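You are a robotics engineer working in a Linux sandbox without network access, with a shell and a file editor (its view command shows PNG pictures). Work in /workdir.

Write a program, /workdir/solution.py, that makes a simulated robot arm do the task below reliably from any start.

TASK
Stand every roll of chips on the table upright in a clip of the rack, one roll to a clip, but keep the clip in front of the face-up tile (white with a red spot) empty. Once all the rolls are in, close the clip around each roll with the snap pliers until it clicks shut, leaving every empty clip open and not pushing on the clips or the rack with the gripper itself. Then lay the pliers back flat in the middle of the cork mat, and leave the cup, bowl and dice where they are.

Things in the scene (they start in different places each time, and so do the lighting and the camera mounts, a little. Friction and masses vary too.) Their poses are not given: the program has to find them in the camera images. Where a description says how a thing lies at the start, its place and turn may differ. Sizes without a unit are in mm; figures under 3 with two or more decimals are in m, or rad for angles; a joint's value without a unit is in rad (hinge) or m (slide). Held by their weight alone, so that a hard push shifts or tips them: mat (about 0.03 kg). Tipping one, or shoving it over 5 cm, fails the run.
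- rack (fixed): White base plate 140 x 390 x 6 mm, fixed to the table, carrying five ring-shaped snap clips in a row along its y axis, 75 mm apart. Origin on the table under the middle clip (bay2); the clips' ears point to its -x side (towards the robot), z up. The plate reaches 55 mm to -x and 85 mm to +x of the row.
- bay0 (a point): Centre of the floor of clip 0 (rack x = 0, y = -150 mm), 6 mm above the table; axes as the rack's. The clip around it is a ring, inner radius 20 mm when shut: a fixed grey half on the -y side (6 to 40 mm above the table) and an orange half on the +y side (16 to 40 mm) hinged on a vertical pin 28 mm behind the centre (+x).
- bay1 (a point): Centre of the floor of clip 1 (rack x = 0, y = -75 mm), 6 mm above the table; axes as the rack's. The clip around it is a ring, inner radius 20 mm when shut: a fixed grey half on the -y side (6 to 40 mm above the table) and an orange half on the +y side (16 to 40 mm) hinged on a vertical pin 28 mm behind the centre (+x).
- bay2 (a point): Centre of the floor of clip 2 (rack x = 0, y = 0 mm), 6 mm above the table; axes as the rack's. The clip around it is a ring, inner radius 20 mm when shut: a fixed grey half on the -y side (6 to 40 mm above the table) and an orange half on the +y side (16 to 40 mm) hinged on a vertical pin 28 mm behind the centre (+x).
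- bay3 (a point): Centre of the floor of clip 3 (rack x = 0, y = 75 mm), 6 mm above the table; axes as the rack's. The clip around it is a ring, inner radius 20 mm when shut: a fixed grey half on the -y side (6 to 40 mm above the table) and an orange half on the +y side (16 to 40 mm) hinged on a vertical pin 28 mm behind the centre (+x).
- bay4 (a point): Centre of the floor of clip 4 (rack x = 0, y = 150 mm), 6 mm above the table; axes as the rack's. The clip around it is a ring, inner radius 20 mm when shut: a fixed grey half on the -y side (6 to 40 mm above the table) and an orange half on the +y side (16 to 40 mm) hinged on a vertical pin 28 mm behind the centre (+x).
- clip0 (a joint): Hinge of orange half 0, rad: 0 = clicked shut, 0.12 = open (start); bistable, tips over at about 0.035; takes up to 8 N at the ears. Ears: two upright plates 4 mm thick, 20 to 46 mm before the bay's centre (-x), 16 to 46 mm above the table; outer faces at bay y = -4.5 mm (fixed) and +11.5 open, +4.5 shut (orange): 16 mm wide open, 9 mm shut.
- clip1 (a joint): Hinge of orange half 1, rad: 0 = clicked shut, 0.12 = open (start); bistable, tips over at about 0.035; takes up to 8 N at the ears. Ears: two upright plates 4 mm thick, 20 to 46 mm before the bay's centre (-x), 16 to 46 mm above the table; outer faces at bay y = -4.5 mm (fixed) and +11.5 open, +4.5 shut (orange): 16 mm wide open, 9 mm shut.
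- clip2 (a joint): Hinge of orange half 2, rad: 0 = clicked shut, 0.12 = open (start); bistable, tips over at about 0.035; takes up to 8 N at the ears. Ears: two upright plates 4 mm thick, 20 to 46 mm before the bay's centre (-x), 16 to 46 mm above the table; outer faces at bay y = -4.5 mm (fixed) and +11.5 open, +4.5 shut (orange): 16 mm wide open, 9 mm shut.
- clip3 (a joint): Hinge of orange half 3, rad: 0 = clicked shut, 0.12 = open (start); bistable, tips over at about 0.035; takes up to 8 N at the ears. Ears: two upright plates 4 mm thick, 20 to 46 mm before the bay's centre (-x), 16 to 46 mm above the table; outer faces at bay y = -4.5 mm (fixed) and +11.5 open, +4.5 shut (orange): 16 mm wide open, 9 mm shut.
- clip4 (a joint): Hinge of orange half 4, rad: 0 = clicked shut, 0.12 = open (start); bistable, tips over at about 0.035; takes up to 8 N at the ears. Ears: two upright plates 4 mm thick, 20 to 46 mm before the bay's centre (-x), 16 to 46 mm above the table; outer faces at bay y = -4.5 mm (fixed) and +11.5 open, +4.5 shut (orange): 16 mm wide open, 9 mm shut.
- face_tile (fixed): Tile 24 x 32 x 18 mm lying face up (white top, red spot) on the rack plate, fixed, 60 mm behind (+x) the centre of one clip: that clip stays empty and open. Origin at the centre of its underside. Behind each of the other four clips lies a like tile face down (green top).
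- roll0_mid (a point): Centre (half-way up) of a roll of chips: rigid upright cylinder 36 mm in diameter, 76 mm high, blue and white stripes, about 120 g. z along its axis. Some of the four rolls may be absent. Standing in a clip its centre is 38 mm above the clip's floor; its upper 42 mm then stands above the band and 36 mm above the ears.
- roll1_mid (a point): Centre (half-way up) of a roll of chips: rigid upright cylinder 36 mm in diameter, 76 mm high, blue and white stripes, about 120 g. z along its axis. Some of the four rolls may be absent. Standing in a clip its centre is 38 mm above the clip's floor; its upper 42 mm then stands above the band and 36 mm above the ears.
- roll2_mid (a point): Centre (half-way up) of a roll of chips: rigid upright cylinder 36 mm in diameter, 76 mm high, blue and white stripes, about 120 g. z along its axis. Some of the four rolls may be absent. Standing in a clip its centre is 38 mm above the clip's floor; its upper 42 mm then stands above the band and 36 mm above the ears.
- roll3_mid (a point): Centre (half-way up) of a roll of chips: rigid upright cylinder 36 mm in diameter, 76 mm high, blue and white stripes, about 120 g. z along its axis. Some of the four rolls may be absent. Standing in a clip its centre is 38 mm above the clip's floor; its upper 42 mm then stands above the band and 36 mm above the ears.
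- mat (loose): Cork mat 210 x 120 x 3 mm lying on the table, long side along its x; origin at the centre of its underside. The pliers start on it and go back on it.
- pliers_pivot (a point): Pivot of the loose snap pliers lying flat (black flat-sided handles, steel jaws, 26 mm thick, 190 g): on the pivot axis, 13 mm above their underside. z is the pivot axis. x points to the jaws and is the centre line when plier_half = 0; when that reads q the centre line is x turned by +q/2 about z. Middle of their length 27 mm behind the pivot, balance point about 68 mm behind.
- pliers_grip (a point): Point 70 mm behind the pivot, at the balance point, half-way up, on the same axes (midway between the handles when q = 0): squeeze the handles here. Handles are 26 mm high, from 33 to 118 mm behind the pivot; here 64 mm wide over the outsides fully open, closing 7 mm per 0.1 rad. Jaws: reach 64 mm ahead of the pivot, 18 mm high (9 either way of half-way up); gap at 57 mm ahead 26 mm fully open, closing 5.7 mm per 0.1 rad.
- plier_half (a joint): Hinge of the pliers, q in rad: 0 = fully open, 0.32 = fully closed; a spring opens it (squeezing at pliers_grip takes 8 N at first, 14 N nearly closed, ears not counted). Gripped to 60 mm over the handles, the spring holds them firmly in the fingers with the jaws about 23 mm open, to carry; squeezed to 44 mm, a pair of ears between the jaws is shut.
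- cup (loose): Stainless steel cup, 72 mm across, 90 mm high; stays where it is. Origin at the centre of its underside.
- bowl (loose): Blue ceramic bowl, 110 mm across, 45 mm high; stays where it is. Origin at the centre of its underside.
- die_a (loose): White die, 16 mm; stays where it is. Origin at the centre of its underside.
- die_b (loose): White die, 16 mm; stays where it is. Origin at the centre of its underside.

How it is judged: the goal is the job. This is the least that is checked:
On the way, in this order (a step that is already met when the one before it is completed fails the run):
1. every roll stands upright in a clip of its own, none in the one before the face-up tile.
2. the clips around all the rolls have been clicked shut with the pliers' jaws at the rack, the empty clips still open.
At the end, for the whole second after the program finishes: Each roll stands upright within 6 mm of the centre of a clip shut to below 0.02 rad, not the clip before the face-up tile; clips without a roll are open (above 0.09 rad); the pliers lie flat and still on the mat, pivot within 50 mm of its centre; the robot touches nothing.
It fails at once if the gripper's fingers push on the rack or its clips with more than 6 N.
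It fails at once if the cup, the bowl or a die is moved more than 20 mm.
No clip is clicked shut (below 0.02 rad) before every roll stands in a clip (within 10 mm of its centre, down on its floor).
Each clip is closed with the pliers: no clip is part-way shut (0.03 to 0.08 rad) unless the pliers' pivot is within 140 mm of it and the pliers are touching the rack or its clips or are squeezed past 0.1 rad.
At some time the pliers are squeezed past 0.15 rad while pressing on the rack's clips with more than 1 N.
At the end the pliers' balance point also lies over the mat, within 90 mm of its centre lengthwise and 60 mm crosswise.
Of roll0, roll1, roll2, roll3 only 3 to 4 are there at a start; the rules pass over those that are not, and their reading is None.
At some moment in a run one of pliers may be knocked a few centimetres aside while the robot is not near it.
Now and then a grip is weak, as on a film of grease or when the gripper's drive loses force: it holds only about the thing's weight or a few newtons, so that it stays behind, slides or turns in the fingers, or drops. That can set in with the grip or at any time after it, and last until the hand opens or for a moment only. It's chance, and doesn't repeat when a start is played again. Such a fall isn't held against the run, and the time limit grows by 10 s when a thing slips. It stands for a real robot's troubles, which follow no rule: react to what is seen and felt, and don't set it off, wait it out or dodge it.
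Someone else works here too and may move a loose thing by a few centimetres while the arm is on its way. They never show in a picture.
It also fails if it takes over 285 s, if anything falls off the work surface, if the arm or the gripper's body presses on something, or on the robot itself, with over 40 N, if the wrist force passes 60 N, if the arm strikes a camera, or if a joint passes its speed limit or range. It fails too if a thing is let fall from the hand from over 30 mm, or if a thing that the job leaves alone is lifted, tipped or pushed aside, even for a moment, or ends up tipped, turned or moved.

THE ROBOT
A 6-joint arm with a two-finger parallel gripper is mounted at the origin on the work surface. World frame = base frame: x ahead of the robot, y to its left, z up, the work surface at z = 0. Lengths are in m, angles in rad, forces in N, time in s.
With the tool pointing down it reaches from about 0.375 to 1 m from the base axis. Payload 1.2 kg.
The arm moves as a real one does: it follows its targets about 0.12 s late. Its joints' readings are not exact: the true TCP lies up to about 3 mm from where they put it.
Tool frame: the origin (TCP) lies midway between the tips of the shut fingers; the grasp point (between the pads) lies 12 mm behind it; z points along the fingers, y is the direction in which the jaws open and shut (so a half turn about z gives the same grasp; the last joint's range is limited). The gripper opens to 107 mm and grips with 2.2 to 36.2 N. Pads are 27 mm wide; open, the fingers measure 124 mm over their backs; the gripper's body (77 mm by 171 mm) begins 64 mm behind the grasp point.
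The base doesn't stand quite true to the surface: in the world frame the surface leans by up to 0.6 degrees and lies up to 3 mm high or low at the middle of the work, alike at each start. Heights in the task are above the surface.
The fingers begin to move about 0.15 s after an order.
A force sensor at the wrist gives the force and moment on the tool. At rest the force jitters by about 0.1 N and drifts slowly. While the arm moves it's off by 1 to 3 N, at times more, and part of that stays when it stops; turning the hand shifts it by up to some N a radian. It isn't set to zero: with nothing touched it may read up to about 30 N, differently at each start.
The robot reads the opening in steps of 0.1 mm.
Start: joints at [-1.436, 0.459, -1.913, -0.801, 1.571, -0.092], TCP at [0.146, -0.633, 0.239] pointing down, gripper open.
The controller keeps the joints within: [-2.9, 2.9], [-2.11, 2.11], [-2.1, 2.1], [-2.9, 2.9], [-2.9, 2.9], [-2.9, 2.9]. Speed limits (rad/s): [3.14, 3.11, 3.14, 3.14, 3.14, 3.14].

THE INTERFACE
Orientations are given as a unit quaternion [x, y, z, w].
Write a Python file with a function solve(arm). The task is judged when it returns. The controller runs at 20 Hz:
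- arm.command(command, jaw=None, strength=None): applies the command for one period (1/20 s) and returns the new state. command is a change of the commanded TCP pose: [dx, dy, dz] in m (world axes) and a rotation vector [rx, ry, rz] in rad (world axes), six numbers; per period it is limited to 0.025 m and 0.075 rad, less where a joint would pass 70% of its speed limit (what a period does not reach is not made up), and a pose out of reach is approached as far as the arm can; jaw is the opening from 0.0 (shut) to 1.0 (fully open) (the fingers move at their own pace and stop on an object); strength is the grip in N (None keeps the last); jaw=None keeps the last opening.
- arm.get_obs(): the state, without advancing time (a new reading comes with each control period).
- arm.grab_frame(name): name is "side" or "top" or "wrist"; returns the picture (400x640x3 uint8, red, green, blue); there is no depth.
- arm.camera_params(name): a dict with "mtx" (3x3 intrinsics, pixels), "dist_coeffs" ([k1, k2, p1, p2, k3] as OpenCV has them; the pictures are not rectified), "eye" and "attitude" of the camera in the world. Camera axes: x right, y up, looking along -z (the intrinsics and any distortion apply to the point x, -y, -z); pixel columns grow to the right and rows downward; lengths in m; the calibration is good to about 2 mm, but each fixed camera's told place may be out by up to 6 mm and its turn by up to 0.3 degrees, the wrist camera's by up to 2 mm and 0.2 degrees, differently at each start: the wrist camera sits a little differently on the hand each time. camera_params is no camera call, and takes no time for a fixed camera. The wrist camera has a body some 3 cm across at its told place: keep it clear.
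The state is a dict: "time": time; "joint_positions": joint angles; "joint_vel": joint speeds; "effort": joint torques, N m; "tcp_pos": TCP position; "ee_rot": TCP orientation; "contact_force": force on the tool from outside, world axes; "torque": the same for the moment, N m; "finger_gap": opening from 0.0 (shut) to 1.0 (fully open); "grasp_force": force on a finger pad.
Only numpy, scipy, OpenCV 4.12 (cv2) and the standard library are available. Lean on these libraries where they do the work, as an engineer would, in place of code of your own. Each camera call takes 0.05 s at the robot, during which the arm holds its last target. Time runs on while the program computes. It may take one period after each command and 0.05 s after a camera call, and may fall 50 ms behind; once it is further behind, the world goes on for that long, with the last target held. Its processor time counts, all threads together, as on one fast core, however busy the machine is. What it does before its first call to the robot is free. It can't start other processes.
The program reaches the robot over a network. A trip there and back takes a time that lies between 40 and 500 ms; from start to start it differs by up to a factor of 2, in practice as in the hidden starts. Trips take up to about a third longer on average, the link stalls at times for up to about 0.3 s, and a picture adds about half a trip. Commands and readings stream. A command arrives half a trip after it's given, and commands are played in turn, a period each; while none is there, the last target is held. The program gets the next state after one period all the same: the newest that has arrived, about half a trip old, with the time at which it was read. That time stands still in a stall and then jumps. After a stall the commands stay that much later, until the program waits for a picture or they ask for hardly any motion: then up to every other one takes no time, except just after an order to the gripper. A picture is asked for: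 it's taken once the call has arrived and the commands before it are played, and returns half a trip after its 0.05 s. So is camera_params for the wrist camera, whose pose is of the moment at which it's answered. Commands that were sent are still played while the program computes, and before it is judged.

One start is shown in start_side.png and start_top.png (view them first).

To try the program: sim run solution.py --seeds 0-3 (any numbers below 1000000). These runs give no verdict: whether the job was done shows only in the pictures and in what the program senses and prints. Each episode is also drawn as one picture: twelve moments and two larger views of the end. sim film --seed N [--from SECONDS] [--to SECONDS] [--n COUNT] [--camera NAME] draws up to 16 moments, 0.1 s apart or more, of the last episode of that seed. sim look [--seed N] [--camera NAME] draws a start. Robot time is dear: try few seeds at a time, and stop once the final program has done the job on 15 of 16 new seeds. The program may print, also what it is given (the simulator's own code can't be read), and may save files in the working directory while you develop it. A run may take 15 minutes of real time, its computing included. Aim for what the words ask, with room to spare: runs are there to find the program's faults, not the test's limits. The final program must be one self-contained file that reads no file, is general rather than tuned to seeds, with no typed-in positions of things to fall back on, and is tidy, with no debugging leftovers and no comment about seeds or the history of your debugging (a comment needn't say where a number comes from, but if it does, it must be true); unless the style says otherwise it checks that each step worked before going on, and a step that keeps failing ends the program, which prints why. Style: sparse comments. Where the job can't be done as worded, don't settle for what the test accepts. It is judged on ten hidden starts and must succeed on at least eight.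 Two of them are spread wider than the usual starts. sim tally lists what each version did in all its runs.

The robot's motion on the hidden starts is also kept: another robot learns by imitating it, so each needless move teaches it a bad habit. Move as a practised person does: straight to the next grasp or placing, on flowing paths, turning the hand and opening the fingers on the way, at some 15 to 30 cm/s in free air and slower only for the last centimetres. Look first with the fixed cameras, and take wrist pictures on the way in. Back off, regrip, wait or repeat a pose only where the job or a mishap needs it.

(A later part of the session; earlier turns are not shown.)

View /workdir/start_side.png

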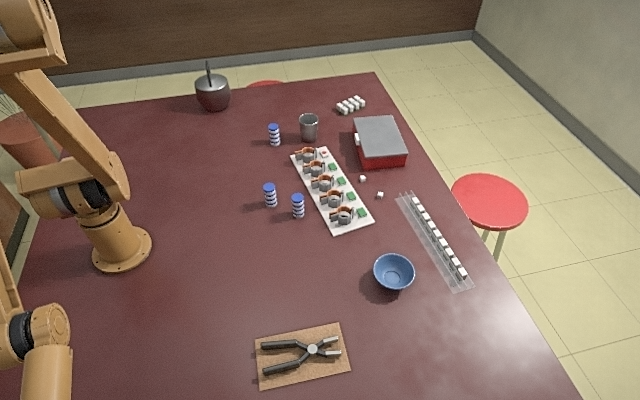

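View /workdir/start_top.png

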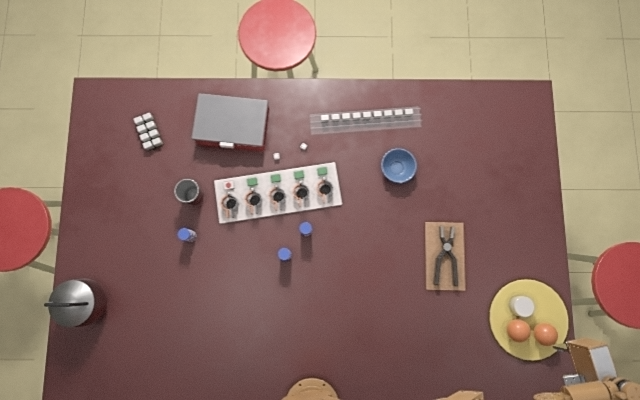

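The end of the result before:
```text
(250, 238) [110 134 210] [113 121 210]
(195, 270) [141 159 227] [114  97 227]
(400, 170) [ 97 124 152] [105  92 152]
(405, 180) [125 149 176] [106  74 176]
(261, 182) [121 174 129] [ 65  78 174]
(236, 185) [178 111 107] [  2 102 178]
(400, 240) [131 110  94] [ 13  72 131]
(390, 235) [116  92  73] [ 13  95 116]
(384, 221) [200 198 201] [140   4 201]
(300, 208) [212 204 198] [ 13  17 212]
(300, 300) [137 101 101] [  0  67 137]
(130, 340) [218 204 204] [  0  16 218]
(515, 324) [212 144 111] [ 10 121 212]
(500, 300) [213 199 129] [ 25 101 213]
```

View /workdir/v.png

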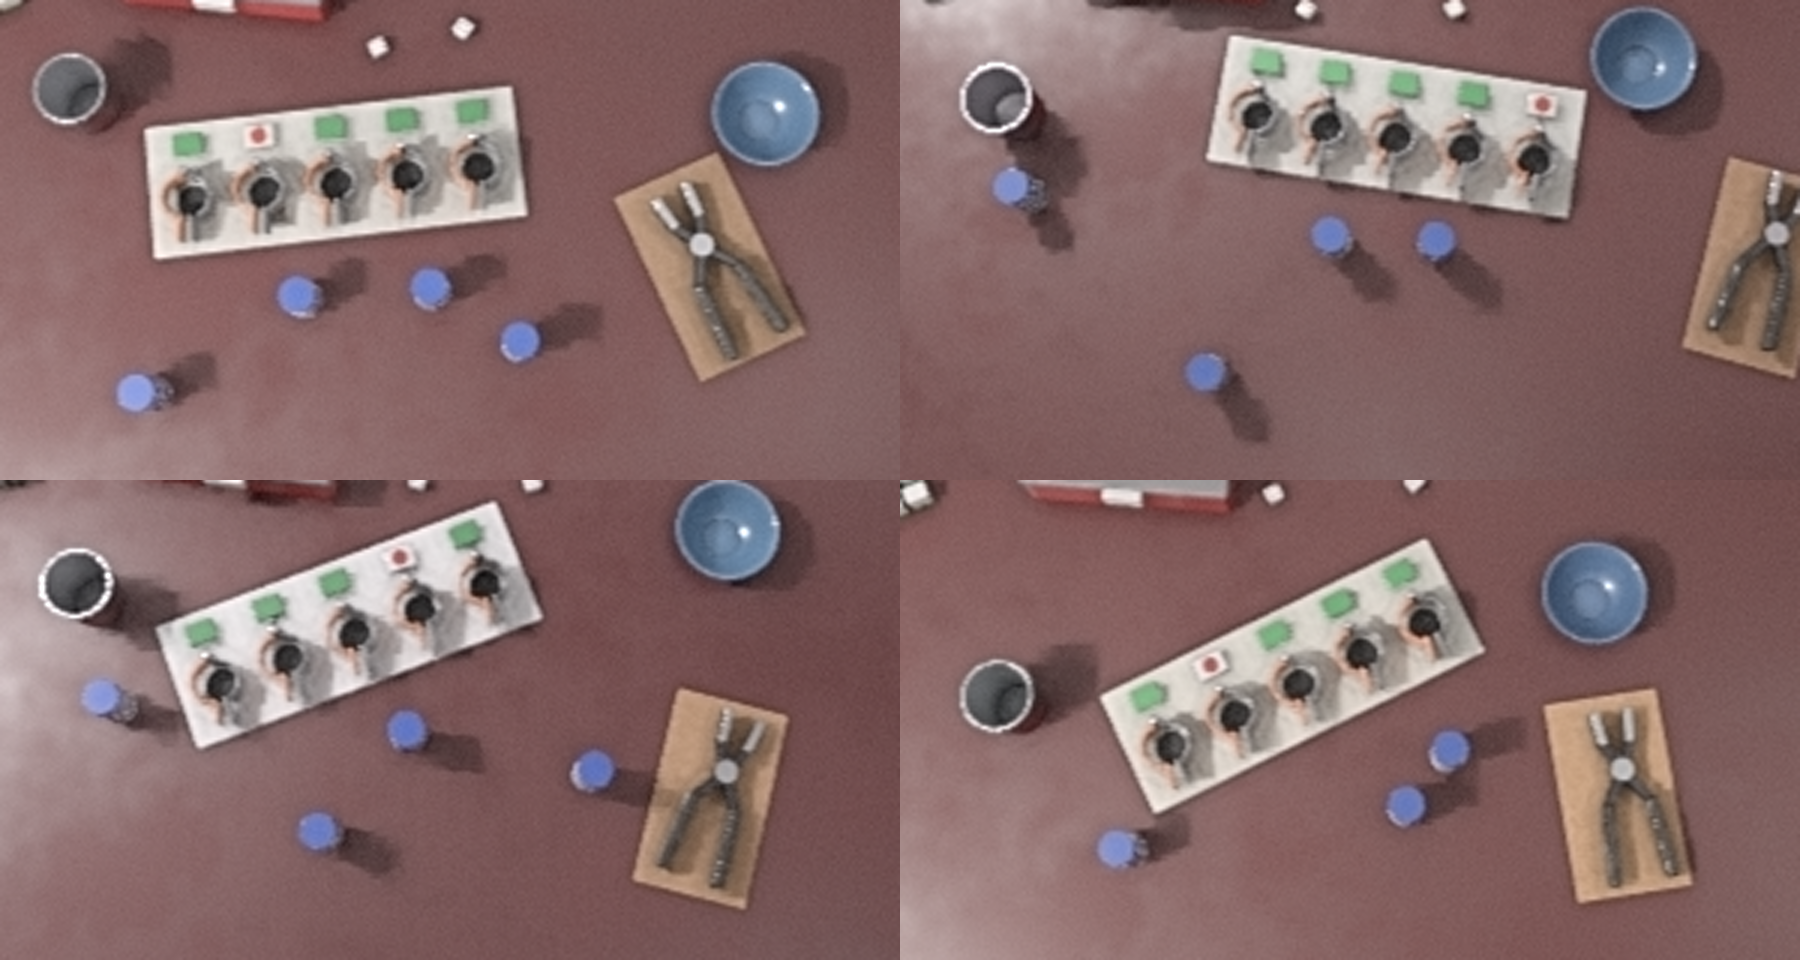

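```bash
cd /workdir; cat > base.py <<'E'
import cv2
import numpy as np
from scipy.optimize import least_squares
from scipy.spatial.transform import Rotation, Slerp
cv2.setNumThreads(1)
DT=.05
UP=np.array([0,0,1.])
def wrap(a): return (a+np.pi)%(2*np.pi)-np.pi
def heading(a): return np.array([np.cos(a),np.sin(a),0.])
def turn(a): return Rotation.from_rotvec([0,0,a])
def down(yaw): return turn(yaw)*Rotation.from_rotvec([np.pi,0,0])
class View:
    def __init__(s,img,params,eye=None,att=None):
        s.img=img; s.K=params['mtx']; s.dist=params['dist_coeffs']
        s.eye=np.array(params['eye'] if eye is None else eye)
        s.R=(Rotation.from_quat(params['attitude']) if att is None else att).as_matrix()*[1,-1,-1]
    def project(s,P):
        c=(np.asarray(P)-s.eye)@s.R
        x=c[...,:2]/np.maximum(c[...,2:],1e-3)
        r2=np.minimum((x*x).sum(-1,keepdims=True),4)
        return x*(1+s.dist[0]*r2+s.dist[1]*r2*r2)*s.K[[0,1],[0,1]]+s.K[:2,2]
    def rays(s,px):
        x=cv2.undistortPoints(np.asarray(px,float).reshape(-1,1,2),s.K,s.dist)[:,0]
        return np.c_[x,np.ones(len(x))]@s.R.T
    def on_plane(s,px,z):
        d=s.rays(px); return s.eye+d*((z-s.eye[2])/d[:,2:])
def blobs(mask,amin=1):
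    n,lab,st,c=cv2.connectedComponentsWithStats(mask.astype(np.uint8))
    return [np.argwhere(lab==i)[:,::-1] for i in range(1,n) if st[i,4]>=amin]
def coarse(v):
    h,s,b=cv2.split(cv2.cvtColor(cv2.GaussianBlur(v.img,(0,0),.6),cv2.COLOR_RGB2HSV))
    rolls=[]
    for p in blobs((h>108)&(h<125)&(s>60)&(b>120),50):
        if len(p)<250: rolls.append(v.on_plane(p.mean(0),.076)[0])
    g=np.array([v.on_plane(p.mean(0),.024)[0] for p in blobs((h>50)&(h<80)&(s>40),25)])
    ax=np.linalg.svd(g-g.mean(0))[2][0]; ax*=np.sign(ax[1]); yaw=np.arctan2(ax[1],ax[0])-np.pi/2
    best=None
    for k in range(5):
        t=np.sort(g@ax); ys=np.delete(np.arange(5)-2,k)*.075
        c=g.mean(0)-ax*ys.mean(); e=np.abs(t-c@ax-ys).max()
        px=v.project(c+ax*(k-2)*.075+heading(yaw)*.012).round().astype(int)
        e-= b[px[1],px[0]]*1e-4
        if best is None or e<best[0]: best=(e,k,c-heading(yaw)*.06)
    m=cv2.morphologyEx(((h>9)&(h<22)&(s>60)).astype(np.uint8),cv2.MORPH_OPEN,np.ones((3,3)))
    m=cv2.morphologyEx(m,cv2.MORPH_CLOSE,np.ones((7,7)))
    for p in blobs(m,1000):
        (x,y),(w,l),a=cv2.minAreaRect(v.on_plane(p,.003)[:,:2].astype(np.float32))
        if abs(max(w,l)-.21)<.02 and abs(min(w,l)-.12)<.02:
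            a=np.radians(a)+(np.pi/2 if l>w else 0); mat=(x,y,wrap(2*a)/2)
    return rolls,(best[2],yaw,best[1]),mat
class Mover:
    def __init__(s,arm):
        s.arm=arm; s.obs=arm.get_obs(); s.p=np.array(s.obs['tcp_pos']); s.R=Rotation.from_quat(s.obs['ee_rot'])
    def step(s,p=None,R=None,**k):
        p=s.p if p is None else p; R=s.R if R is None else R
        s.obs=s.arm.command(np.r_[p-s.p,(R*s.R.inv()).as_rotvec()],**k); s.p=np.array(p); s.R=R
    def wait(s,n,**k):
        for _ in range(n): s.step(**k)
    def go(s,p,R=None,v=.2,**k):
        p=np.array(p);R=s.R if R is None else R
        p0,R0=s.p,s.R; w=(R*R0.inv()).as_rotvec()
        n=int(max(np.linalg.norm(p-p0)/v,np.linalg.norm(w)/.8,.4)/DT)
        for i in range(1,n+1):
            u=(1-np.cos(np.pi*i/n))/2
            s.step(p0+(p-p0)*u,Rotation.from_rotvec(w*u)*R0,**k)
E
cat > rec.py <<'E'

import pickle as _pk, os as _os, time as _tm, traceback as _tb
class _Rec:
    def __init__(s,a): s.a=a; s.log=[]; s.frames=[]; s.params={}
    def get_obs(s): return s.a.get_obs()
    def command(s,c,jaw=None,strength=None):
        o=s.a.command(c,jaw=jaw,strength=strength); s.log.append((np.array(c),jaw,strength,o)); return o
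    def grab_frame(s,n):
        f=s.a.grab_frame(n); s.frames.append(dict(name=n,img=f,obs=s.a.get_obs(),i=len(s.log))); return f
    def camera_params(s,n):
        p=s.a.camera_params(n); s.params.setdefault(n,p); return p
_solve=solve
def solve(arm):
    r=_Rec(arm)
    try: _solve(r)
    except Exception: print(_tb.format_exc())
    f='/workdir/d/r%d_%d.pkl'%(_tm.time()%100000,_os.getpid()); print('LOG',f)
    _pk.dump((r.log,r.frames,r.params),open(f,'wb'))
E
cat > ex1.py <<'E'
def solve(arm):
    m=Mover(arm)
    v=View(arm.grab_frame('top'),arm.camera_params('top')); arm.camera_params('wrist')
    rolls,(c,yaw,k),mat=coarse(v); print(rolls,c,yaw,k,mat)
    def pic():
        m.wait(5); arm.grab_frame('wrist'); print(m.obs['time'],(m.p-m.obs['tcp_pos'])*1e3)
    g=np.array([mat[0],mat[1],0])-heading(mat[2])*.043
    m.go(g+UP*.12,down(mat[2])); pic()
    m.go(g+UP*.06); pic()
    m.go(g+UP*.16)
    r=rolls[0]
    m.go([r[0],r[1],.16],down(yaw),jaw=.6); pic()
    m.go([r[0],r[1],.11]); pic()
    for j in (1,2,3):
        b=c+heading(yaw+np.pi/2)*.075*(j-2)
        m.go([b[0],b[1],.12],jaw=(.6,.34,0)[j-1]); m.wait(10); pic()
    m.go([b[0],b[1],.07]); pic()
    m.go([b[0],b[1],.12],down(yaw+1.4)); pic()
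E
python3 - <<'E'
from base import *
import pickle,glob
np.set_printoptions(precision=3,suppress=True)
for f in sorted(glob.glob('d/s*.pkl')):
    d=pickle.load(open(f,'rb')); r,c,m=coarse(View(d['top'],d['top_p'])); print(np.array(r)[:,:2].ravel(),c,np.array(m))
E
cat base.py ex1.py rec.py > t.py; sim run t.py --seeds 0
```

```text
[ 0.487  0.042  0.479  0.174  0.433 -0.047  0.386  0.327] (array([0.599, 0.145, 0.024]), np.float64(0.10959710482070095), 3) [ 0.514 -0.244  0.41 ]
[ 0.514 -0.121  0.481  0.124  0.396  0.262] (array([0.633, 0.056, 0.024]), np.float64(0.2354351555423675), 1) [ 0.486 -0.304  0.06 ]
[ 0.558  0.393  0.516  0.067  0.513 -0.04   0.375  0.188] (array([0.626, 0.005, 0.024]), np.float64(-0.14228730246030907), 0) [ 0.5   -0.385 -0.253]
[ 0.552  0.378  0.523  0.069  0.486 -0.122  0.42   0.154] (array([0.631, 0.13 , 0.024]), np.float64(0.383672184087952), 1) [ 0.466 -0.251 -0.24 ]
[ 0.483 -0.058  0.451  0.089  0.401  0.222] (array([0.618, 0.018, 0.024]), np.float64(0.03426641617683601), 0) [ 0.355 -0.341 -0.754]
[ 0.539  0.016  0.469  0.276  0.445 -0.019  0.39   0.168] (array([0.638, 0.123, 0.024]), np.float64(0.02283672591047714), 1) [ 0.487 -0.229 -0.527]
[0.503 0.024 0.41  0.363 0.396 0.162 0.358 0.295] (array([0.619, 0.102, 0.024]), np.float64(-0.1470461743509075), 0) [ 0.463 -0.316 -0.095]
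[ 0.514  0.036  0.45   0.143  0.446 -0.107  0.389  0.172] (array([0.584, 0.134, 0.024]), np.float64(0.3509511706025179), 4) [ 0.395 -0.271 -0.354]
[ 0.522 -0.007  0.474  0.073  0.456 -0.131  0.38   0.25 ] (array([0.649, 0.105, 0.024]), np.float64(0.03254762044339676), 0) [ 0.483 -0.324 -0.106]
[ 0.509 -0.069  0.454 -0.023  0.418  0.266] (array([0.587, 0.088, 0.024]), np.float64(0.43459741471962055), 3) [ 0.464 -0.244  0.119]
[0.499 0.357 0.44  0.116 0.438 0.036] (array([0.575, 0.072, 0.024]), np.float64(-0.3747628459994523), 2) [ 0.474 -0.355 -0.581]
[ 0.54  -0.073  0.471 -0.016  0.4    0.185  0.379  0.25 ] (array([0.624, 0.091, 0.024]), np.float64(0.17422689608476594), 1) [ 0.333 -0.315 -0.525]
seed 0: ran (16.1 s)
  peaks (forces smoothed over 0.04 s; joint_speed as a share of its limit): {'wrist_N': 1.48, 'joint_speed': 0.39}
  printed:
    [array([0.486811  , 0.04233896, 0.076     ]), array([0.47918957, 0.17390839, 0.076     ]), array([ 0.43333087, -0.04696308,  0.076     ]), array([0.38569518, 0.32680399, 0.076     ])] [0.59942843 0.14461494 0.024     ] 0.10959710482070095 3 (0.5138793587684631, -0.24369707703590393, np.float64(0.4101404565727893))
    3.0583 [-35.76181696  55.4840858  -23.68326899]
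    3.9167 [-39.90001871  57.50521164 -22.31751837]
    6.3833 [-82.50712348  72.35904903 -39.49879931]
    7.2417 [-94.27177928  73.19527165 -42.77720471]
    8.8 [-95.30603199  72.97593595 -44.76259079]
    10.1583 [-95.39915657  73.46482979 -44.48800406]
    11.5167 [-95.4658112   73.48664394 -44.60217342]
    12.3833 [-94.45347826  73.58748924 -42.61234618]
    14.5417 [-95.45355183  72.98583639 -44.80923561]
    LOG /workdir/d/r21935_2980.pkl
seed 0 drawn, picture: /workdir/pics/film_13_0.png
1 run
```

```bash
cd /workdir; python3 - <<'E'
from base import *
import pickle,glob
np.set_printoptions(precision=3,suppress=True,linewidth=200)
log,fr,pa=pickle.load(open('d/r21935_2980.pkl','rb'))
p=np.array([.14612,-.63322,.2384])
for i,(c,j,s,o) in enumerate(log[:135]):
    p=p+c[:3]
    if i%2==0: print(i,round(o['time'],3),c[:3]*1e3,c[5].round(3),(p-o['tcp_pos'])*1e3,o['tcp_pos'],o['joint_positions'])
E
```

View /workdir/pics/film_13_0.png

```text
0 0.308 [ 0.311  0.353 -0.112] 0.002 [ 0.307  0.365 -0.121] [ 0.146 -0.633  0.238] [-1.436  0.459 -1.913 -0.8    1.571 -0.092]
2 0.408 [ 1.551  1.759 -0.559] 0.008 [ 2.791  3.18  -1.017] [ 0.146 -0.633  0.238] [-1.436  0.459 -1.913 -0.8    1.571 -0.092]
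4 0.508 [ 2.767  3.138 -0.998] 0.015 [ 7.541  8.751 -2.926] [ 0.146 -0.633  0.239] [-1.436  0.458 -1.913 -0.801  1.571 -0.094]
6 0.608 [ 3.941  4.47  -1.421] 0.021 [12.911 14.887 -4.868] [ 0.148 -0.631  0.238] [-1.433  0.457 -1.919 -0.805  1.571 -0.102]
8 0.708 [ 5.055  5.734 -1.823] 0.027 [17.982 20.43  -6.496] [ 0.153 -0.626  0.236] [-1.425  0.454 -1.931 -0.814  1.571 -0.118]
10 0.808 [ 6.093  6.911 -2.197] 0.033 [22.648 25.792 -8.229] [ 0.16  -0.618  0.234] [-1.412  0.449 -1.95  -0.828  1.571 -0.142]
12 0.908 [ 7.038  7.983 -2.538] 0.038 [27.003 30.837 -9.885] [ 0.169 -0.607  0.23 ] [-1.395  0.443 -1.973 -0.846  1.571 -0.173]
14 1.008 [ 7.877  8.934 -2.841] 0.042 [ 31.073  35.553 -11.452] [ 0.18  -0.595  0.226] [-1.373  0.437 -2.001 -0.868  1.571 -0.211]
16 1.108 [ 8.596  9.75  -3.1  ] 0.046 [ 34.705  39.755 -12.847] [ 0.193 -0.58   0.222] [-1.347  0.431 -2.032 -0.893  1.571 -0.256]
18 1.208 [ 9.185 10.418 -3.312] 0.049 [ 37.825  43.349 -14.042] [ 0.208 -0.563  0.216] [-1.316  0.425 -2.066 -0.921  1.571 -0.304]
20 1.308 [ 9.635 10.928 -3.474] 0.051 [ 39.58   48.014 -15.806] [ 0.226 -0.546  0.211] [-1.28   0.422 -2.093 -0.941  1.571 -0.357]
22 1.408 [ 9.939 11.272 -3.584] 0.053 [ 38.109  57.809 -20.448] [ 0.247 -0.533  0.209] [-1.239  0.422 -2.1   -0.945  1.57  -0.41 ]
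24 1.508 [10.092 11.446 -3.639] 0.054 [ 34.868  68.397 -25.206] [ 0.27  -0.521  0.206] [-1.194  0.426 -2.101 -0.945  1.569 -0.466]
26 1.608 [10.092 11.446 -3.639] 0.054 [ 30.807  77.388 -28.916] [ 0.295 -0.507  0.203] [-1.146  0.432 -2.102 -0.945  1.568 -0.522]
28 1.708 [ 9.939 11.272 -3.584] 0.053 [ 26.235  84.383 -31.789] [ 0.319 -0.492  0.198] [-1.096  0.44  -2.102 -0.945  1.566 -0.579]
30 1.808 [ 9.635 10.928 -3.474] 0.051 [ 21.108  89.759 -34.183] [ 0.344 -0.475  0.194] [-1.044  0.448 -2.102 -0.949  1.564 -0.635]
32 1.908 [ 9.185 10.418 -3.312] 0.049 [ 15.726  93.217 -35.881] [ 0.368 -0.457  0.189] [-0.993  0.458 -2.102 -0.955  1.562 -0.69 ]
34 2.008 [ 8.596  9.75  -3.1  ] 0.046 [ 10.293  94.776 -36.822] [ 0.391 -0.439  0.183] [-0.942  0.47  -2.102 -0.963  1.56  -0.743]
36 2.108 [ 7.877  8.934 -2.841] 0.042 [  4.932  94.534 -37.08 ] [ 0.412 -0.42   0.178] [-0.892  0.482 -2.102 -0.973  1.558 -0.794]
38 2.208 [ 7.038  7.983 -2.538] 0.038 [ -0.25   92.675 -36.704] [ 0.432 -0.402  0.172] [-0.846  0.494 -2.102 -0.983  1.555 -0.842]
40 2.308 [ 6.093  6.911 -2.197] 0.033 [ -5.205  89.415 -35.771] [ 0.449 -0.384  0.167] [-0.803  0.506 -2.102 -0.995  1.553 -0.887]
42 2.408 [ 5.055  5.734 -1.823] 0.027 [ -9.878  84.936 -34.36 ] [ 0.465 -0.368  0.161] [-0.764  0.518 -2.102 -1.007  1.552 -0.927]
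44 2.508 [ 3.941  4.47  -1.421] 0.021 [-14.44   79.596 -32.606] [ 0.478 -0.353  0.157] [-0.73   0.529 -2.102 -1.019  1.55  -0.963]
46 2.608 [ 2.767  3.138 -0.998] 0.015 [-18.942  73.579 -30.446] [ 0.488 -0.34   0.152] [-0.701  0.538 -2.102 -1.028  1.549 -0.993]
48 2.708 [ 1.551  1.759 -0.559] 0.008 [-24.179  67.931 -28.389] [ 0.497 -0.33   0.149] [-0.678  0.547 -2.099 -1.034  1.548 -1.018]
50 2.808 [ 0.311  0.353 -0.112] 0.002 [-29.554  62.153 -26.16 ] [ 0.504 -0.323  0.146] [-0.661  0.554 -2.097 -1.039  1.547 -1.036]
52 2.908 [0. 0. 0.] 0.0 [-33.723  57.579 -24.433] [ 0.508 -0.318  0.144] [-0.651  0.559 -2.095 -1.042  1.546 -1.048]
54 3.008 [0. 0. 0.] 0.0 [-35.509  55.675 -23.72 ] [ 0.51  -0.317  0.144] [-0.646  0.561 -2.094 -1.043  1.546 -1.053]
56 3.317 [ 0.     0.    -2.284] 0.0 [-35.908  55.562 -26.056] [ 0.51  -0.316  0.144] [-0.646  0.561 -2.094 -1.044  1.546 -1.055]
58 3.417 [ 0.     0.    -9.733] 0.0 [-35.989  55.491 -42.245] [ 0.51  -0.316  0.144] [-0.646  0.561 -2.094 -1.044  1.546 -1.055]
60 3.517 [  0.      0.    -11.481] 0.0 [-36.984  56.073 -63.691] [ 0.511 -0.317  0.142] [-0.645  0.565 -2.095 -1.053  1.546 -1.055]
62 3.617 [ 0.     0.    -6.503] 0.0 [-38.343  56.822 -68.54 ] [ 0.513 -0.318  0.131] [-0.645  0.59  -2.098 -1.084  1.546 -1.055]
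64 3.717 [0. 0. 0.] 0.0 [-39.908  57.697 -49.347] [ 0.514 -0.319  0.109] [-0.645  0.634 -2.1   -1.125  1.546 -1.055]
66 3.817 [0. 0. 0.] 0.0 [-40.051  57.662 -29.388] [ 0.514 -0.318  0.089] [-0.644  0.675 -2.101 -1.157  1.546 -1.054]
68 3.917 [0. 0. 0.] 0.0 [-39.902  57.511 -22.315] [ 0.514 -0.318  0.082] [-0.644  0.689 -2.102 -1.169  1.546 -1.054]
70 4.233 [0.    0.    7.102] 0.0 [-41.328  58.401 -15.828] [ 0.516 -0.319  0.085] [-0.644  0.685 -2.102 -1.173  1.546 -1.054]
72 4.333 [ 0.     0.    13.938] 0.0 [-41.191  58.304   9.011] [ 0.516 -0.319  0.086] [-0.644  0.685 -2.102 -1.172  1.546 -1.054]
74 4.433 [ 0.     0.    15.451] 0.0 [-39.675  57.177  34.816] [ 0.514 -0.318  0.091] [-0.644  0.672 -2.1   -1.15   1.546 -1.054]
76 4.533 [ 0.     0.    11.062] 0.0 [-39.671  57.16   39.597] [ 0.514 -0.318  0.111] [-0.644  0.63  -2.092 -1.098  1.545 -1.054]
78 4.633 [0.    0.    2.447] 0.0 [-40.766  57.982  18.415] [ 0.515 -0.319  0.142] [-0.644  0.57  -2.076 -1.029  1.546 -1.054]
80 4.733 [0.101 2.482 0.   ] -0.002 [-41.667  62.06  -10.257] [ 0.516 -0.32   0.17 ] [-0.644  0.518 -2.059 -0.967  1.545 -1.054]
82 4.833 [0.232 5.686 0.   ] -0.006 [-41.684  71.957 -25.436] [ 0.517 -0.32   0.185] [-0.644  0.491 -2.049 -0.935  1.545 -1.053]
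84 4.933 [0.352 8.642 0.   ] -0.009 [-40.474  84.706 -25.988] [ 0.516 -0.317  0.186] [-0.64   0.487 -2.051 -0.927  1.545 -1.045]
86 5.033 [ 0.458 11.22   0.   ] -0.011 [-38.953  96.819 -22.93 ] [ 0.515 -0.307  0.183] [-0.629  0.486 -2.061 -0.929  1.546 -1.025]
88 5.133 [ 0.543 13.307  0.   ] -0.013 [-38.38  107.694 -21.961] [ 0.516 -0.293  0.182] [-0.609  0.479 -2.079 -0.937  1.548 -0.991]
90 5.233 [ 0.604 14.813  0.   ] -0.015 [-39.303 117.265 -22.639] [ 0.518 -0.273  0.183] [-0.58   0.469 -2.096 -0.941  1.55  -0.943]
92 5.333 [ 0.639 15.672  0.   ] -0.016 [-44.789 126.47  -25.182] [ 0.525 -0.252  0.185] [-0.543  0.459 -2.101 -0.933  1.553 -0.882]
94 5.433 [ 0.646 15.846  0.   ] -0.016 [-51.794 133.101 -27.925] [ 0.533 -0.227  0.188] [-0.5    0.451 -2.102 -0.919  1.556 -0.811]
96 5.533 [ 0.625 15.327  0.   ] -0.015 [-58.768 136.254 -30.603] [ 0.541 -0.199  0.191] [-0.452  0.443 -2.102 -0.905  1.561 -0.733]
98 5.633 [ 0.577 14.138  0.   ] -0.014 [-65.169 135.755 -33.086] [ 0.549 -0.169  0.193] [-0.402  0.435 -2.102 -0.892  1.566 -0.653]
100 5.733 [ 0.503 12.331  0.   ] -0.012 [-70.601 131.696 -35.161] [ 0.555 -0.14   0.195] [-0.351  0.429 -2.102 -0.882  1.572 -0.572]
102 5.833 [0.407 9.986 0.   ] -0.01 [-74.894 124.39  -36.761] [ 0.561 -0.111  0.197] [-0.303  0.425 -2.102 -0.875  1.577 -0.496]
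104 5.933 [0.294 7.204 0.   ] -0.007 [-78.025 114.348 -37.829] [ 0.564 -0.085  0.198] [-0.259  0.422 -2.102 -0.87   1.583 -0.427]
106 6.033 [0.167 4.107 0.   ] -0.004 [-80.179 102.183 -38.487] [ 0.567 -0.063  0.198] [-0.223  0.42  -2.102 -0.868  1.587 -0.369]
108 6.133 [0.034 0.83  0.   ] -0.001 [-81.575  88.53  -38.805] [ 0.568 -0.046  0.199] [-0.194  0.419 -2.102 -0.867  1.591 -0.324]
110 6.233 [0. 0. 0.] 0.0 [-82.17   77.411 -38.863] [ 0.569 -0.035  0.199] [-0.176  0.419 -2.102 -0.867  1.593 -0.295]
112 6.333 [0. 0. 0.] 0.0 [-82.455  72.833 -39.261] [ 0.569 -0.03   0.199] [-0.168  0.418 -2.103 -0.867  1.594 -0.282]
114 6.642 [ 0.     0.    -1.903] 0.0 [-82.598  72.293 -42.079] [ 0.569 -0.03   0.2  ] [-0.167  0.416 -2.103 -0.867  1.595 -0.277]
116 6.742 [ 0.     0.    -8.111] 0.0 [-82.62   72.297 -55.673] [ 0.569 -0.03   0.2  ] [-0.167  0.416 -2.103 -0.867  1.595 -0.277]
118 6.842 [ 0.     0.    -9.567] 0.0 [-83.887  72.508 -74.017] [ 0.571 -0.03   0.199] [-0.167  0.419 -2.103 -0.874  1.595 -0.277]
120 6.942 [ 0.     0.    -5.419] 0.0 [-87.16   72.926 -78.547] [ 0.574 -0.031  0.19 ] [-0.167  0.44  -2.102 -0.894  1.595 -0.277]
122 7.042 [0. 0. 0.] 0.0 [-91.003  73.143 -63.661] [ 0.578 -0.031  0.174] [-0.166  0.476 -2.102 -0.924  1.595 -0.276]
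124 7.142 [0. 0. 0.] 0.0 [-93.379  73.222 -48.174] [ 0.58  -0.031  0.158] [-0.166  0.509 -2.102 -0.948  1.595 -0.275]
126 7.242 [0. 0. 0.] 0.0 [-94.274  73.201 -42.775] [ 0.581 -0.031  0.153] [-0.165  0.52  -2.102 -0.957  1.594 -0.275]
128 7.55 [6.035 1.385 0.5  ] 0.0 [-87.309  74.944 -44.391] [ 0.582 -0.031  0.155] [-0.165  0.517 -2.102 -0.96   1.594 -0.275]
130 7.65 [12.511  2.871  1.036] 0.0 [-65.786  79.956 -42.887] [ 0.583 -0.031  0.155] [-0.164  0.517 -2.101 -0.96   1.594 -0.275]
132 7.75 [15.635  3.588  1.294] 0.0 [-42.577  85.499 -41.847] [ 0.59  -0.029  0.157] [-0.16   0.522 -2.082 -0.947  1.594 -0.27 ]
134 7.85 [14.57   3.343  1.206] 0.0 [-31.647  88.344 -41.452] [ 0.609 -0.025  0.159] [-0.149  0.54  -2.031 -0.915  1.595 -0.258]
```

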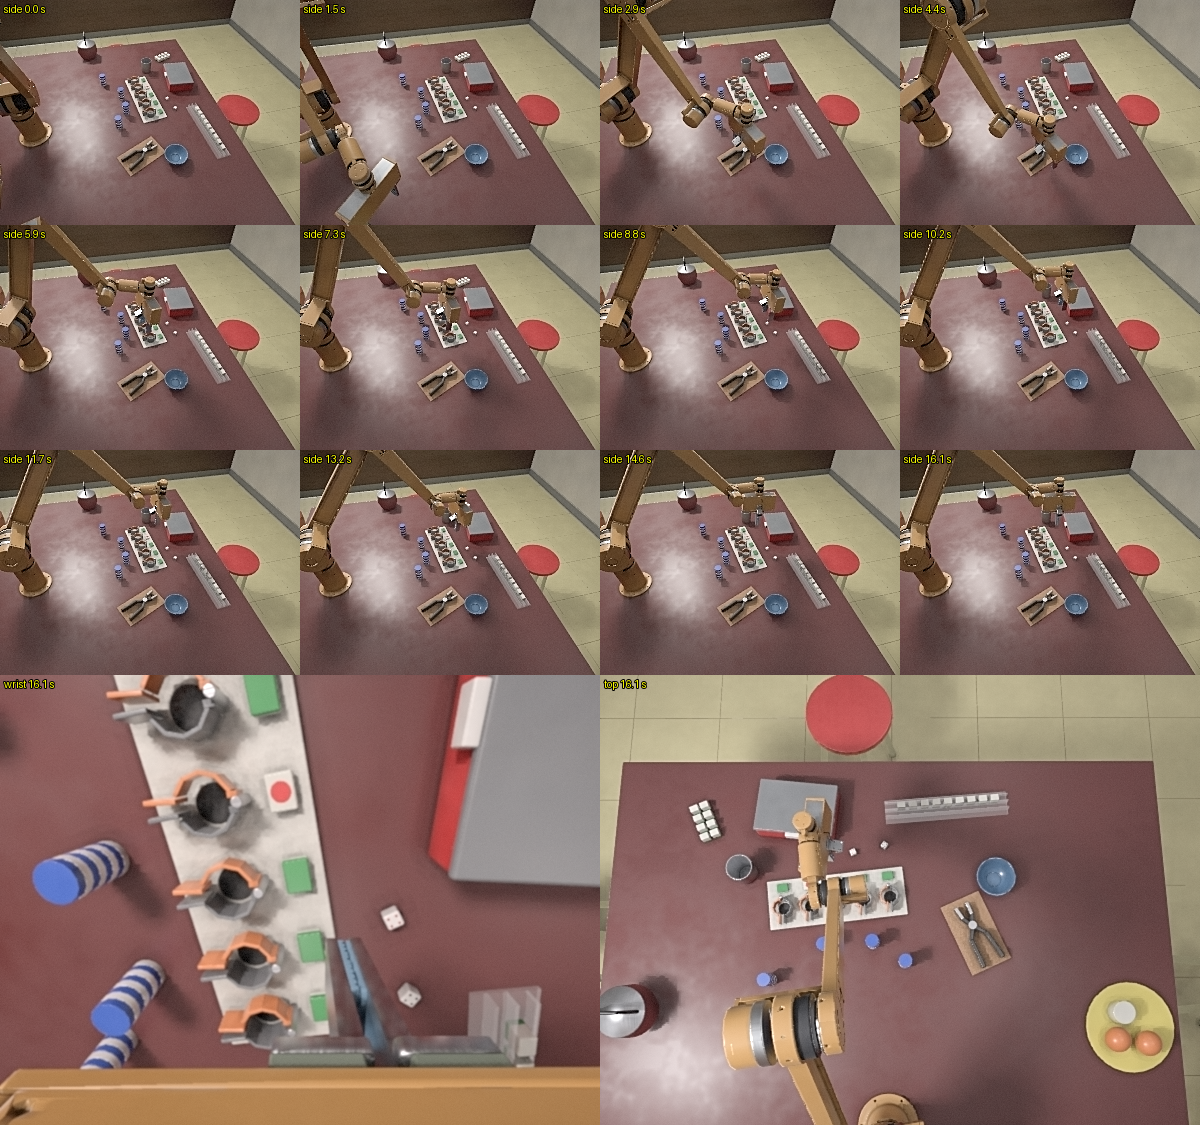

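```bash
cd /workdir; cat > kin.py <<'E'
from base import *
import pickle,glob
np.set_printoptions(precision=4,suppress=True,linewidth=200)
log,fr,pa=pickle.load(open('d/r21935_2980.pkl','rb'))
Q=np.array([l[3]['joint_positions'] for l in log]);P=np.array([l[3]['tcp_pos'] for l in log]);RR=Rotation.from_quat([l[3]['ee_rot'] for l in log])
E=lambda a,v:Rotation.from_euler(a,v)
def fk(q,x):
    h,a2,a3,d4,d5,L=x[:6]
    R1=E('z',q[:,0]);R2=R1*E('y',q[:,1]);R3=R2*E('y',-q[:,2]);R4=R3*E('y',q[:,3]);R5=R4*E('z',s5*(q[:,4]-np.pi/2));
    p=R1.apply([x[6],d4,h])+R2.apply([0,0,a2])+R3.apply([0,0,a3])+R4.apply([0,0,d5])+R5.apply([L,0,0])
    return p,R5*E('y',np.pi/2)*E('z',q[:,5]+np.pi)
for s5 in(1,-1):
    r=least_squares(lambda x:(fk(Q,x)[0]-P).ravel(),[.2,.5,.5,0,.1,.3,0]);print(s5,r.x,np.abs(r.fun).max())
    e=(fk(Q,r.x)[1].inv()*RR).as_rotvec();print(e.mean(0),e.std(0))
E
python3 kin.py
```

```text
1 [0.2636 0.5184 0.3791 0.06   0.1538 0.2178 0.    ] 5.905986810716968e-11
[-0. -0. -0.] [0. 0. 0.]
-1 [ 0.0243  0.4823  0.3685  0.0612  0.181  -0.0456 -0.018 ] 0.014368998157927915
[ 0.0244 -0.0123 -0.    ] [0.0456 0.0312 0.    ]
```

```bash
cd /workdir; cat > kinp.py <<'E'
SHOULDER_Z, UPPER_ARM, FOREARM, WRIST_SIDE, WRIST_LINK, HAND = .2636, .5184, .3791, .06, .1538, .2178
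def about(axis, angle):
    return Rotation.from_rotvec(np.multiply.outer(angle, np.eye(3)[axis]))
def forward(q):
    base = about(2, q[..., 0])
    upper = base * about(1, q[..., 1])
    fore = upper * about(1, -q[..., 2])
    link = fore * about(1, q[..., 3])
    hand = link * about(2, q[..., 4] - np.pi / 2) * about(1, np.pi / 2)
    p = (base.apply([0, WRIST_SIDE, SHOULDER_Z]) + upper.apply(UP * UPPER_ARM)
         + fore.apply(UP * FOREARM) + link.apply(UP * WRIST_LINK) + hand.apply(UP * HAND))
    return p, hand * about(2, q[..., 5] + np.pi)
def inverse(p, rot):
    w = p - rot.apply(UP * HAND)
    q1 = np.arctan2(w[1], w[0]) - np.arcsin(WRIST_SIDE / np.hypot(w[0], w[1]))
    t, w = about(2, -q1).apply([rot.apply(UP), w])
    q5 = -np.arccos(-t[1])
    pitch = np.arctan2(t[2], -t[0]) % (2 * np.pi)
    x, z = w[0] - WRIST_LINK * np.sin(pitch), w[2] - WRIST_LINK * np.cos(pitch) - SHOULDER_Z
    c = (x * x + z * z - UPPER_ARM ** 2 - FOREARM ** 2) / (2 * UPPER_ARM * FOREARM)
    bend = np.arccos(np.clip(c, -1, 1))
    q2 = np.arctan2(x, z) - np.arctan2(FOREARM * np.sin(bend), UPPER_ARM + FOREARM * np.cos(bend))
    q = np.array([q1, q2, -bend, pitch - q2 - bend, q5, 0])
    q[5] = (forward(q)[1].inv() * rot).as_rotvec()[2]
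    return q
E
cat > ex2.py <<'E'
def solve(arm):
    m=Mover(arm); np.set_printoptions(precision=3,suppress=True)
    v=View(arm.grab_frame('top'),arm.camera_params('top')); arm.camera_params('wrist'); arm.camera_params('side')
    rolls,(c,yaw,k),mat=coarse(v); print(rolls,c,yaw,k,mat)
    def pic(n=8):
        m.wait(n); arm.grab_frame('wrist'); o=arm.get_obs();print(o['time'],(m.p-o['tcp_pos'])*1e3,(m.R*Rotation.from_quat(o['ee_rot']).inv()).as_rotvec()*1e3,o['joint_positions'],o['finger_gap']*107,o['grasp_force'],o['contact_force'])
    r=rolls[2]
    q0=m.obs['joint_positions']; q1=inverse(np.array([r[0],r[1],.13]),down(yaw+np.pi)); print(q1)
    n=110
    for i in range(1,n+1):
        u=(1-np.cos(np.pi*i/n))/2
        q=q0+(q1-q0)*u; q[1]-=.2*np.sin(np.pi*u**2)
        m.step(*forward(q),jaw=.6)
    pic()
    if abs(m.obs['joint_positions']-q1).max()>.1: return
    m.go([r[0],r[1],.052],v=.1); pic(); m.wait(15,jaw=0,strength=20); pic()
    m.go([r[0],r[1],.16]); 
    b=c+heading(yaw+np.pi/2)*.075*(-1)
    m.go([b[0],b[1],.125]); pic()
    m.go([b[0],b[1],.105]); pic()
    m.go([b[0],b[1],.16]);m.go([r[0],r[1],.16]);m.go([r[0],r[1],.053],v=.1); m.wait(10,jaw=.6); m.go([r[0],r[1],.16])
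    g=np.array([mat[0],mat[1],0])-heading(mat[2])*.043
    m.go(g+UP*.16,down(mat[2]+np.pi),jaw=.85); pic()
    m.go(g+UP*.11); pic()
    m.go(g+UP*.06); pic()
    arm.grab_frame('top');arm.grab_frame('side')
E
cat base.py kinp.py > t0.py; python3 - <<'E'
from t0 import *
np.set_printoptions(precision=3,suppress=True)
q0=np.array([-1.436, 0.459, -1.913, -0.801, 1.571, -0.092]);q1=inverse(np.array([.433,-.047,.13]),down(.11+np.pi));print(q1,forward(q1)[0])
u=np.linspace(0,1,12);q=q0+np.outer(u,q1-q0);q[:,1]-=.2*np.sin(np.pi*u**2);p,R=forward(q);print(p,(R[1:]*R[:-1].inv()).magnitude().sum())
E
cat t0.py ex2.py rec.py > t.py; sim run t.py --seeds 0
```

```text
[-0.246  0.743 -1.732  2.238 -1.571 -0.356] [ 0.433 -0.047  0.13 ]
[[ 0.146 -0.633  0.238]
 [ 0.141 -0.575  0.207]
 [ 0.133 -0.53   0.213]
 [ 0.135 -0.508  0.244]
 [ 0.158 -0.505  0.284]
 [ 0.208 -0.508  0.318]
 [ 0.279 -0.5    0.333]
 [ 0.359 -0.467  0.323]
 [ 0.429 -0.4    0.285]
 [ 0.471 -0.299  0.227]
 [ 0.47  -0.176  0.167]
 [ 0.433 -0.047  0.13 ]] 5.256047279943623
seed 0: ran (21.15 s)
  peaks (forces smoothed over 0.04 s; joint_speed as a share of its limit): {'wrist_N': 3.18, 'joint_speed': 0.34}
  printed:
    [array([0.487, 0.042, 0.076]), array([0.479, 0.174, 0.076]), array([ 0.433, -0.047,  0.076]), array([0.386, 0.327, 0.076])] [0.599 0.145 0.024] 0.10959710482070095 3 (0.5138793587684631, -0.24369707703590393, np.float64(0.4101404565727893))
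    [-0.246  0.743 -1.731  2.239 -1.571 -0.356]
    6.3667 [-0.113  0.16  -0.257] [0.154 0.306 0.162] [-0.246  0.742 -1.73   2.239 -1.571 -0.356] 64.21202697639565 0.0 [ 12.85    9.247 -28.021]
    7.7333 [-0.12   0.08  -0.163] [ 0.095  0.114 -0.015] [-0.246  0.869 -1.749  2.095 -1.571 -0.356] 64.21202697639565 0.0 [ 13.194   9.396 -27.842]
    9.0917 [-0.069  0.089 -0.169] [ 0.19   0.026 -0.035] [-0.246  0.869 -1.749  2.095 -1.571 -0.356] 35.64795803671788 19.99833047389984 [ 12.9     9.143 -27.468]
    11.25 [ 0.038  0.006 -0.177] [-0.015 -0.087 -0.099] [ 0.017  1.008 -1.109  2.595 -1.571 -0.093] 35.64795803671788 19.998679161071777 [ 12.704   9.168 -29.824]
    12.2583 [-0.024  0.104  0.224] [ 0.106 -0.542  0.036] [ 0.016  1.032 -1.116  2.565 -1.571 -0.093] 35.64795803671788 19.99893307685852 [ 13.161   9.614 -29.595]
    17.375 [-0.046 -0.148 -0.01 ] [-0.196 -0.217 -0.309] [-0.613  0.849 -1.368  2.496 -1.571 -1.024] 90.94799550393407 0.0 [ 13.223  10.825 -28.088]
    18.3833 [-0.227 -0.004 -0.27 ] [ 0.287  0.266 -0.331] [-0.613  0.911 -1.39   2.41  -1.571 -1.024] 90.94799550393407 0.0 [ 13.427  11.235 -27.948]
    19.4 [ 0.01   0.062 -0.282] [0.115 0.029 0.024] [-0.614  0.979 -1.401  2.332 -1.571 -1.024] 90.94799550393407 0.0 [ 12.866  10.852 -28.087]
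    LOG /workdir/d/r22072_4058.pkl
seed 0 drawn, picture: /workdir/pics/film_14_0.png
1 run
```

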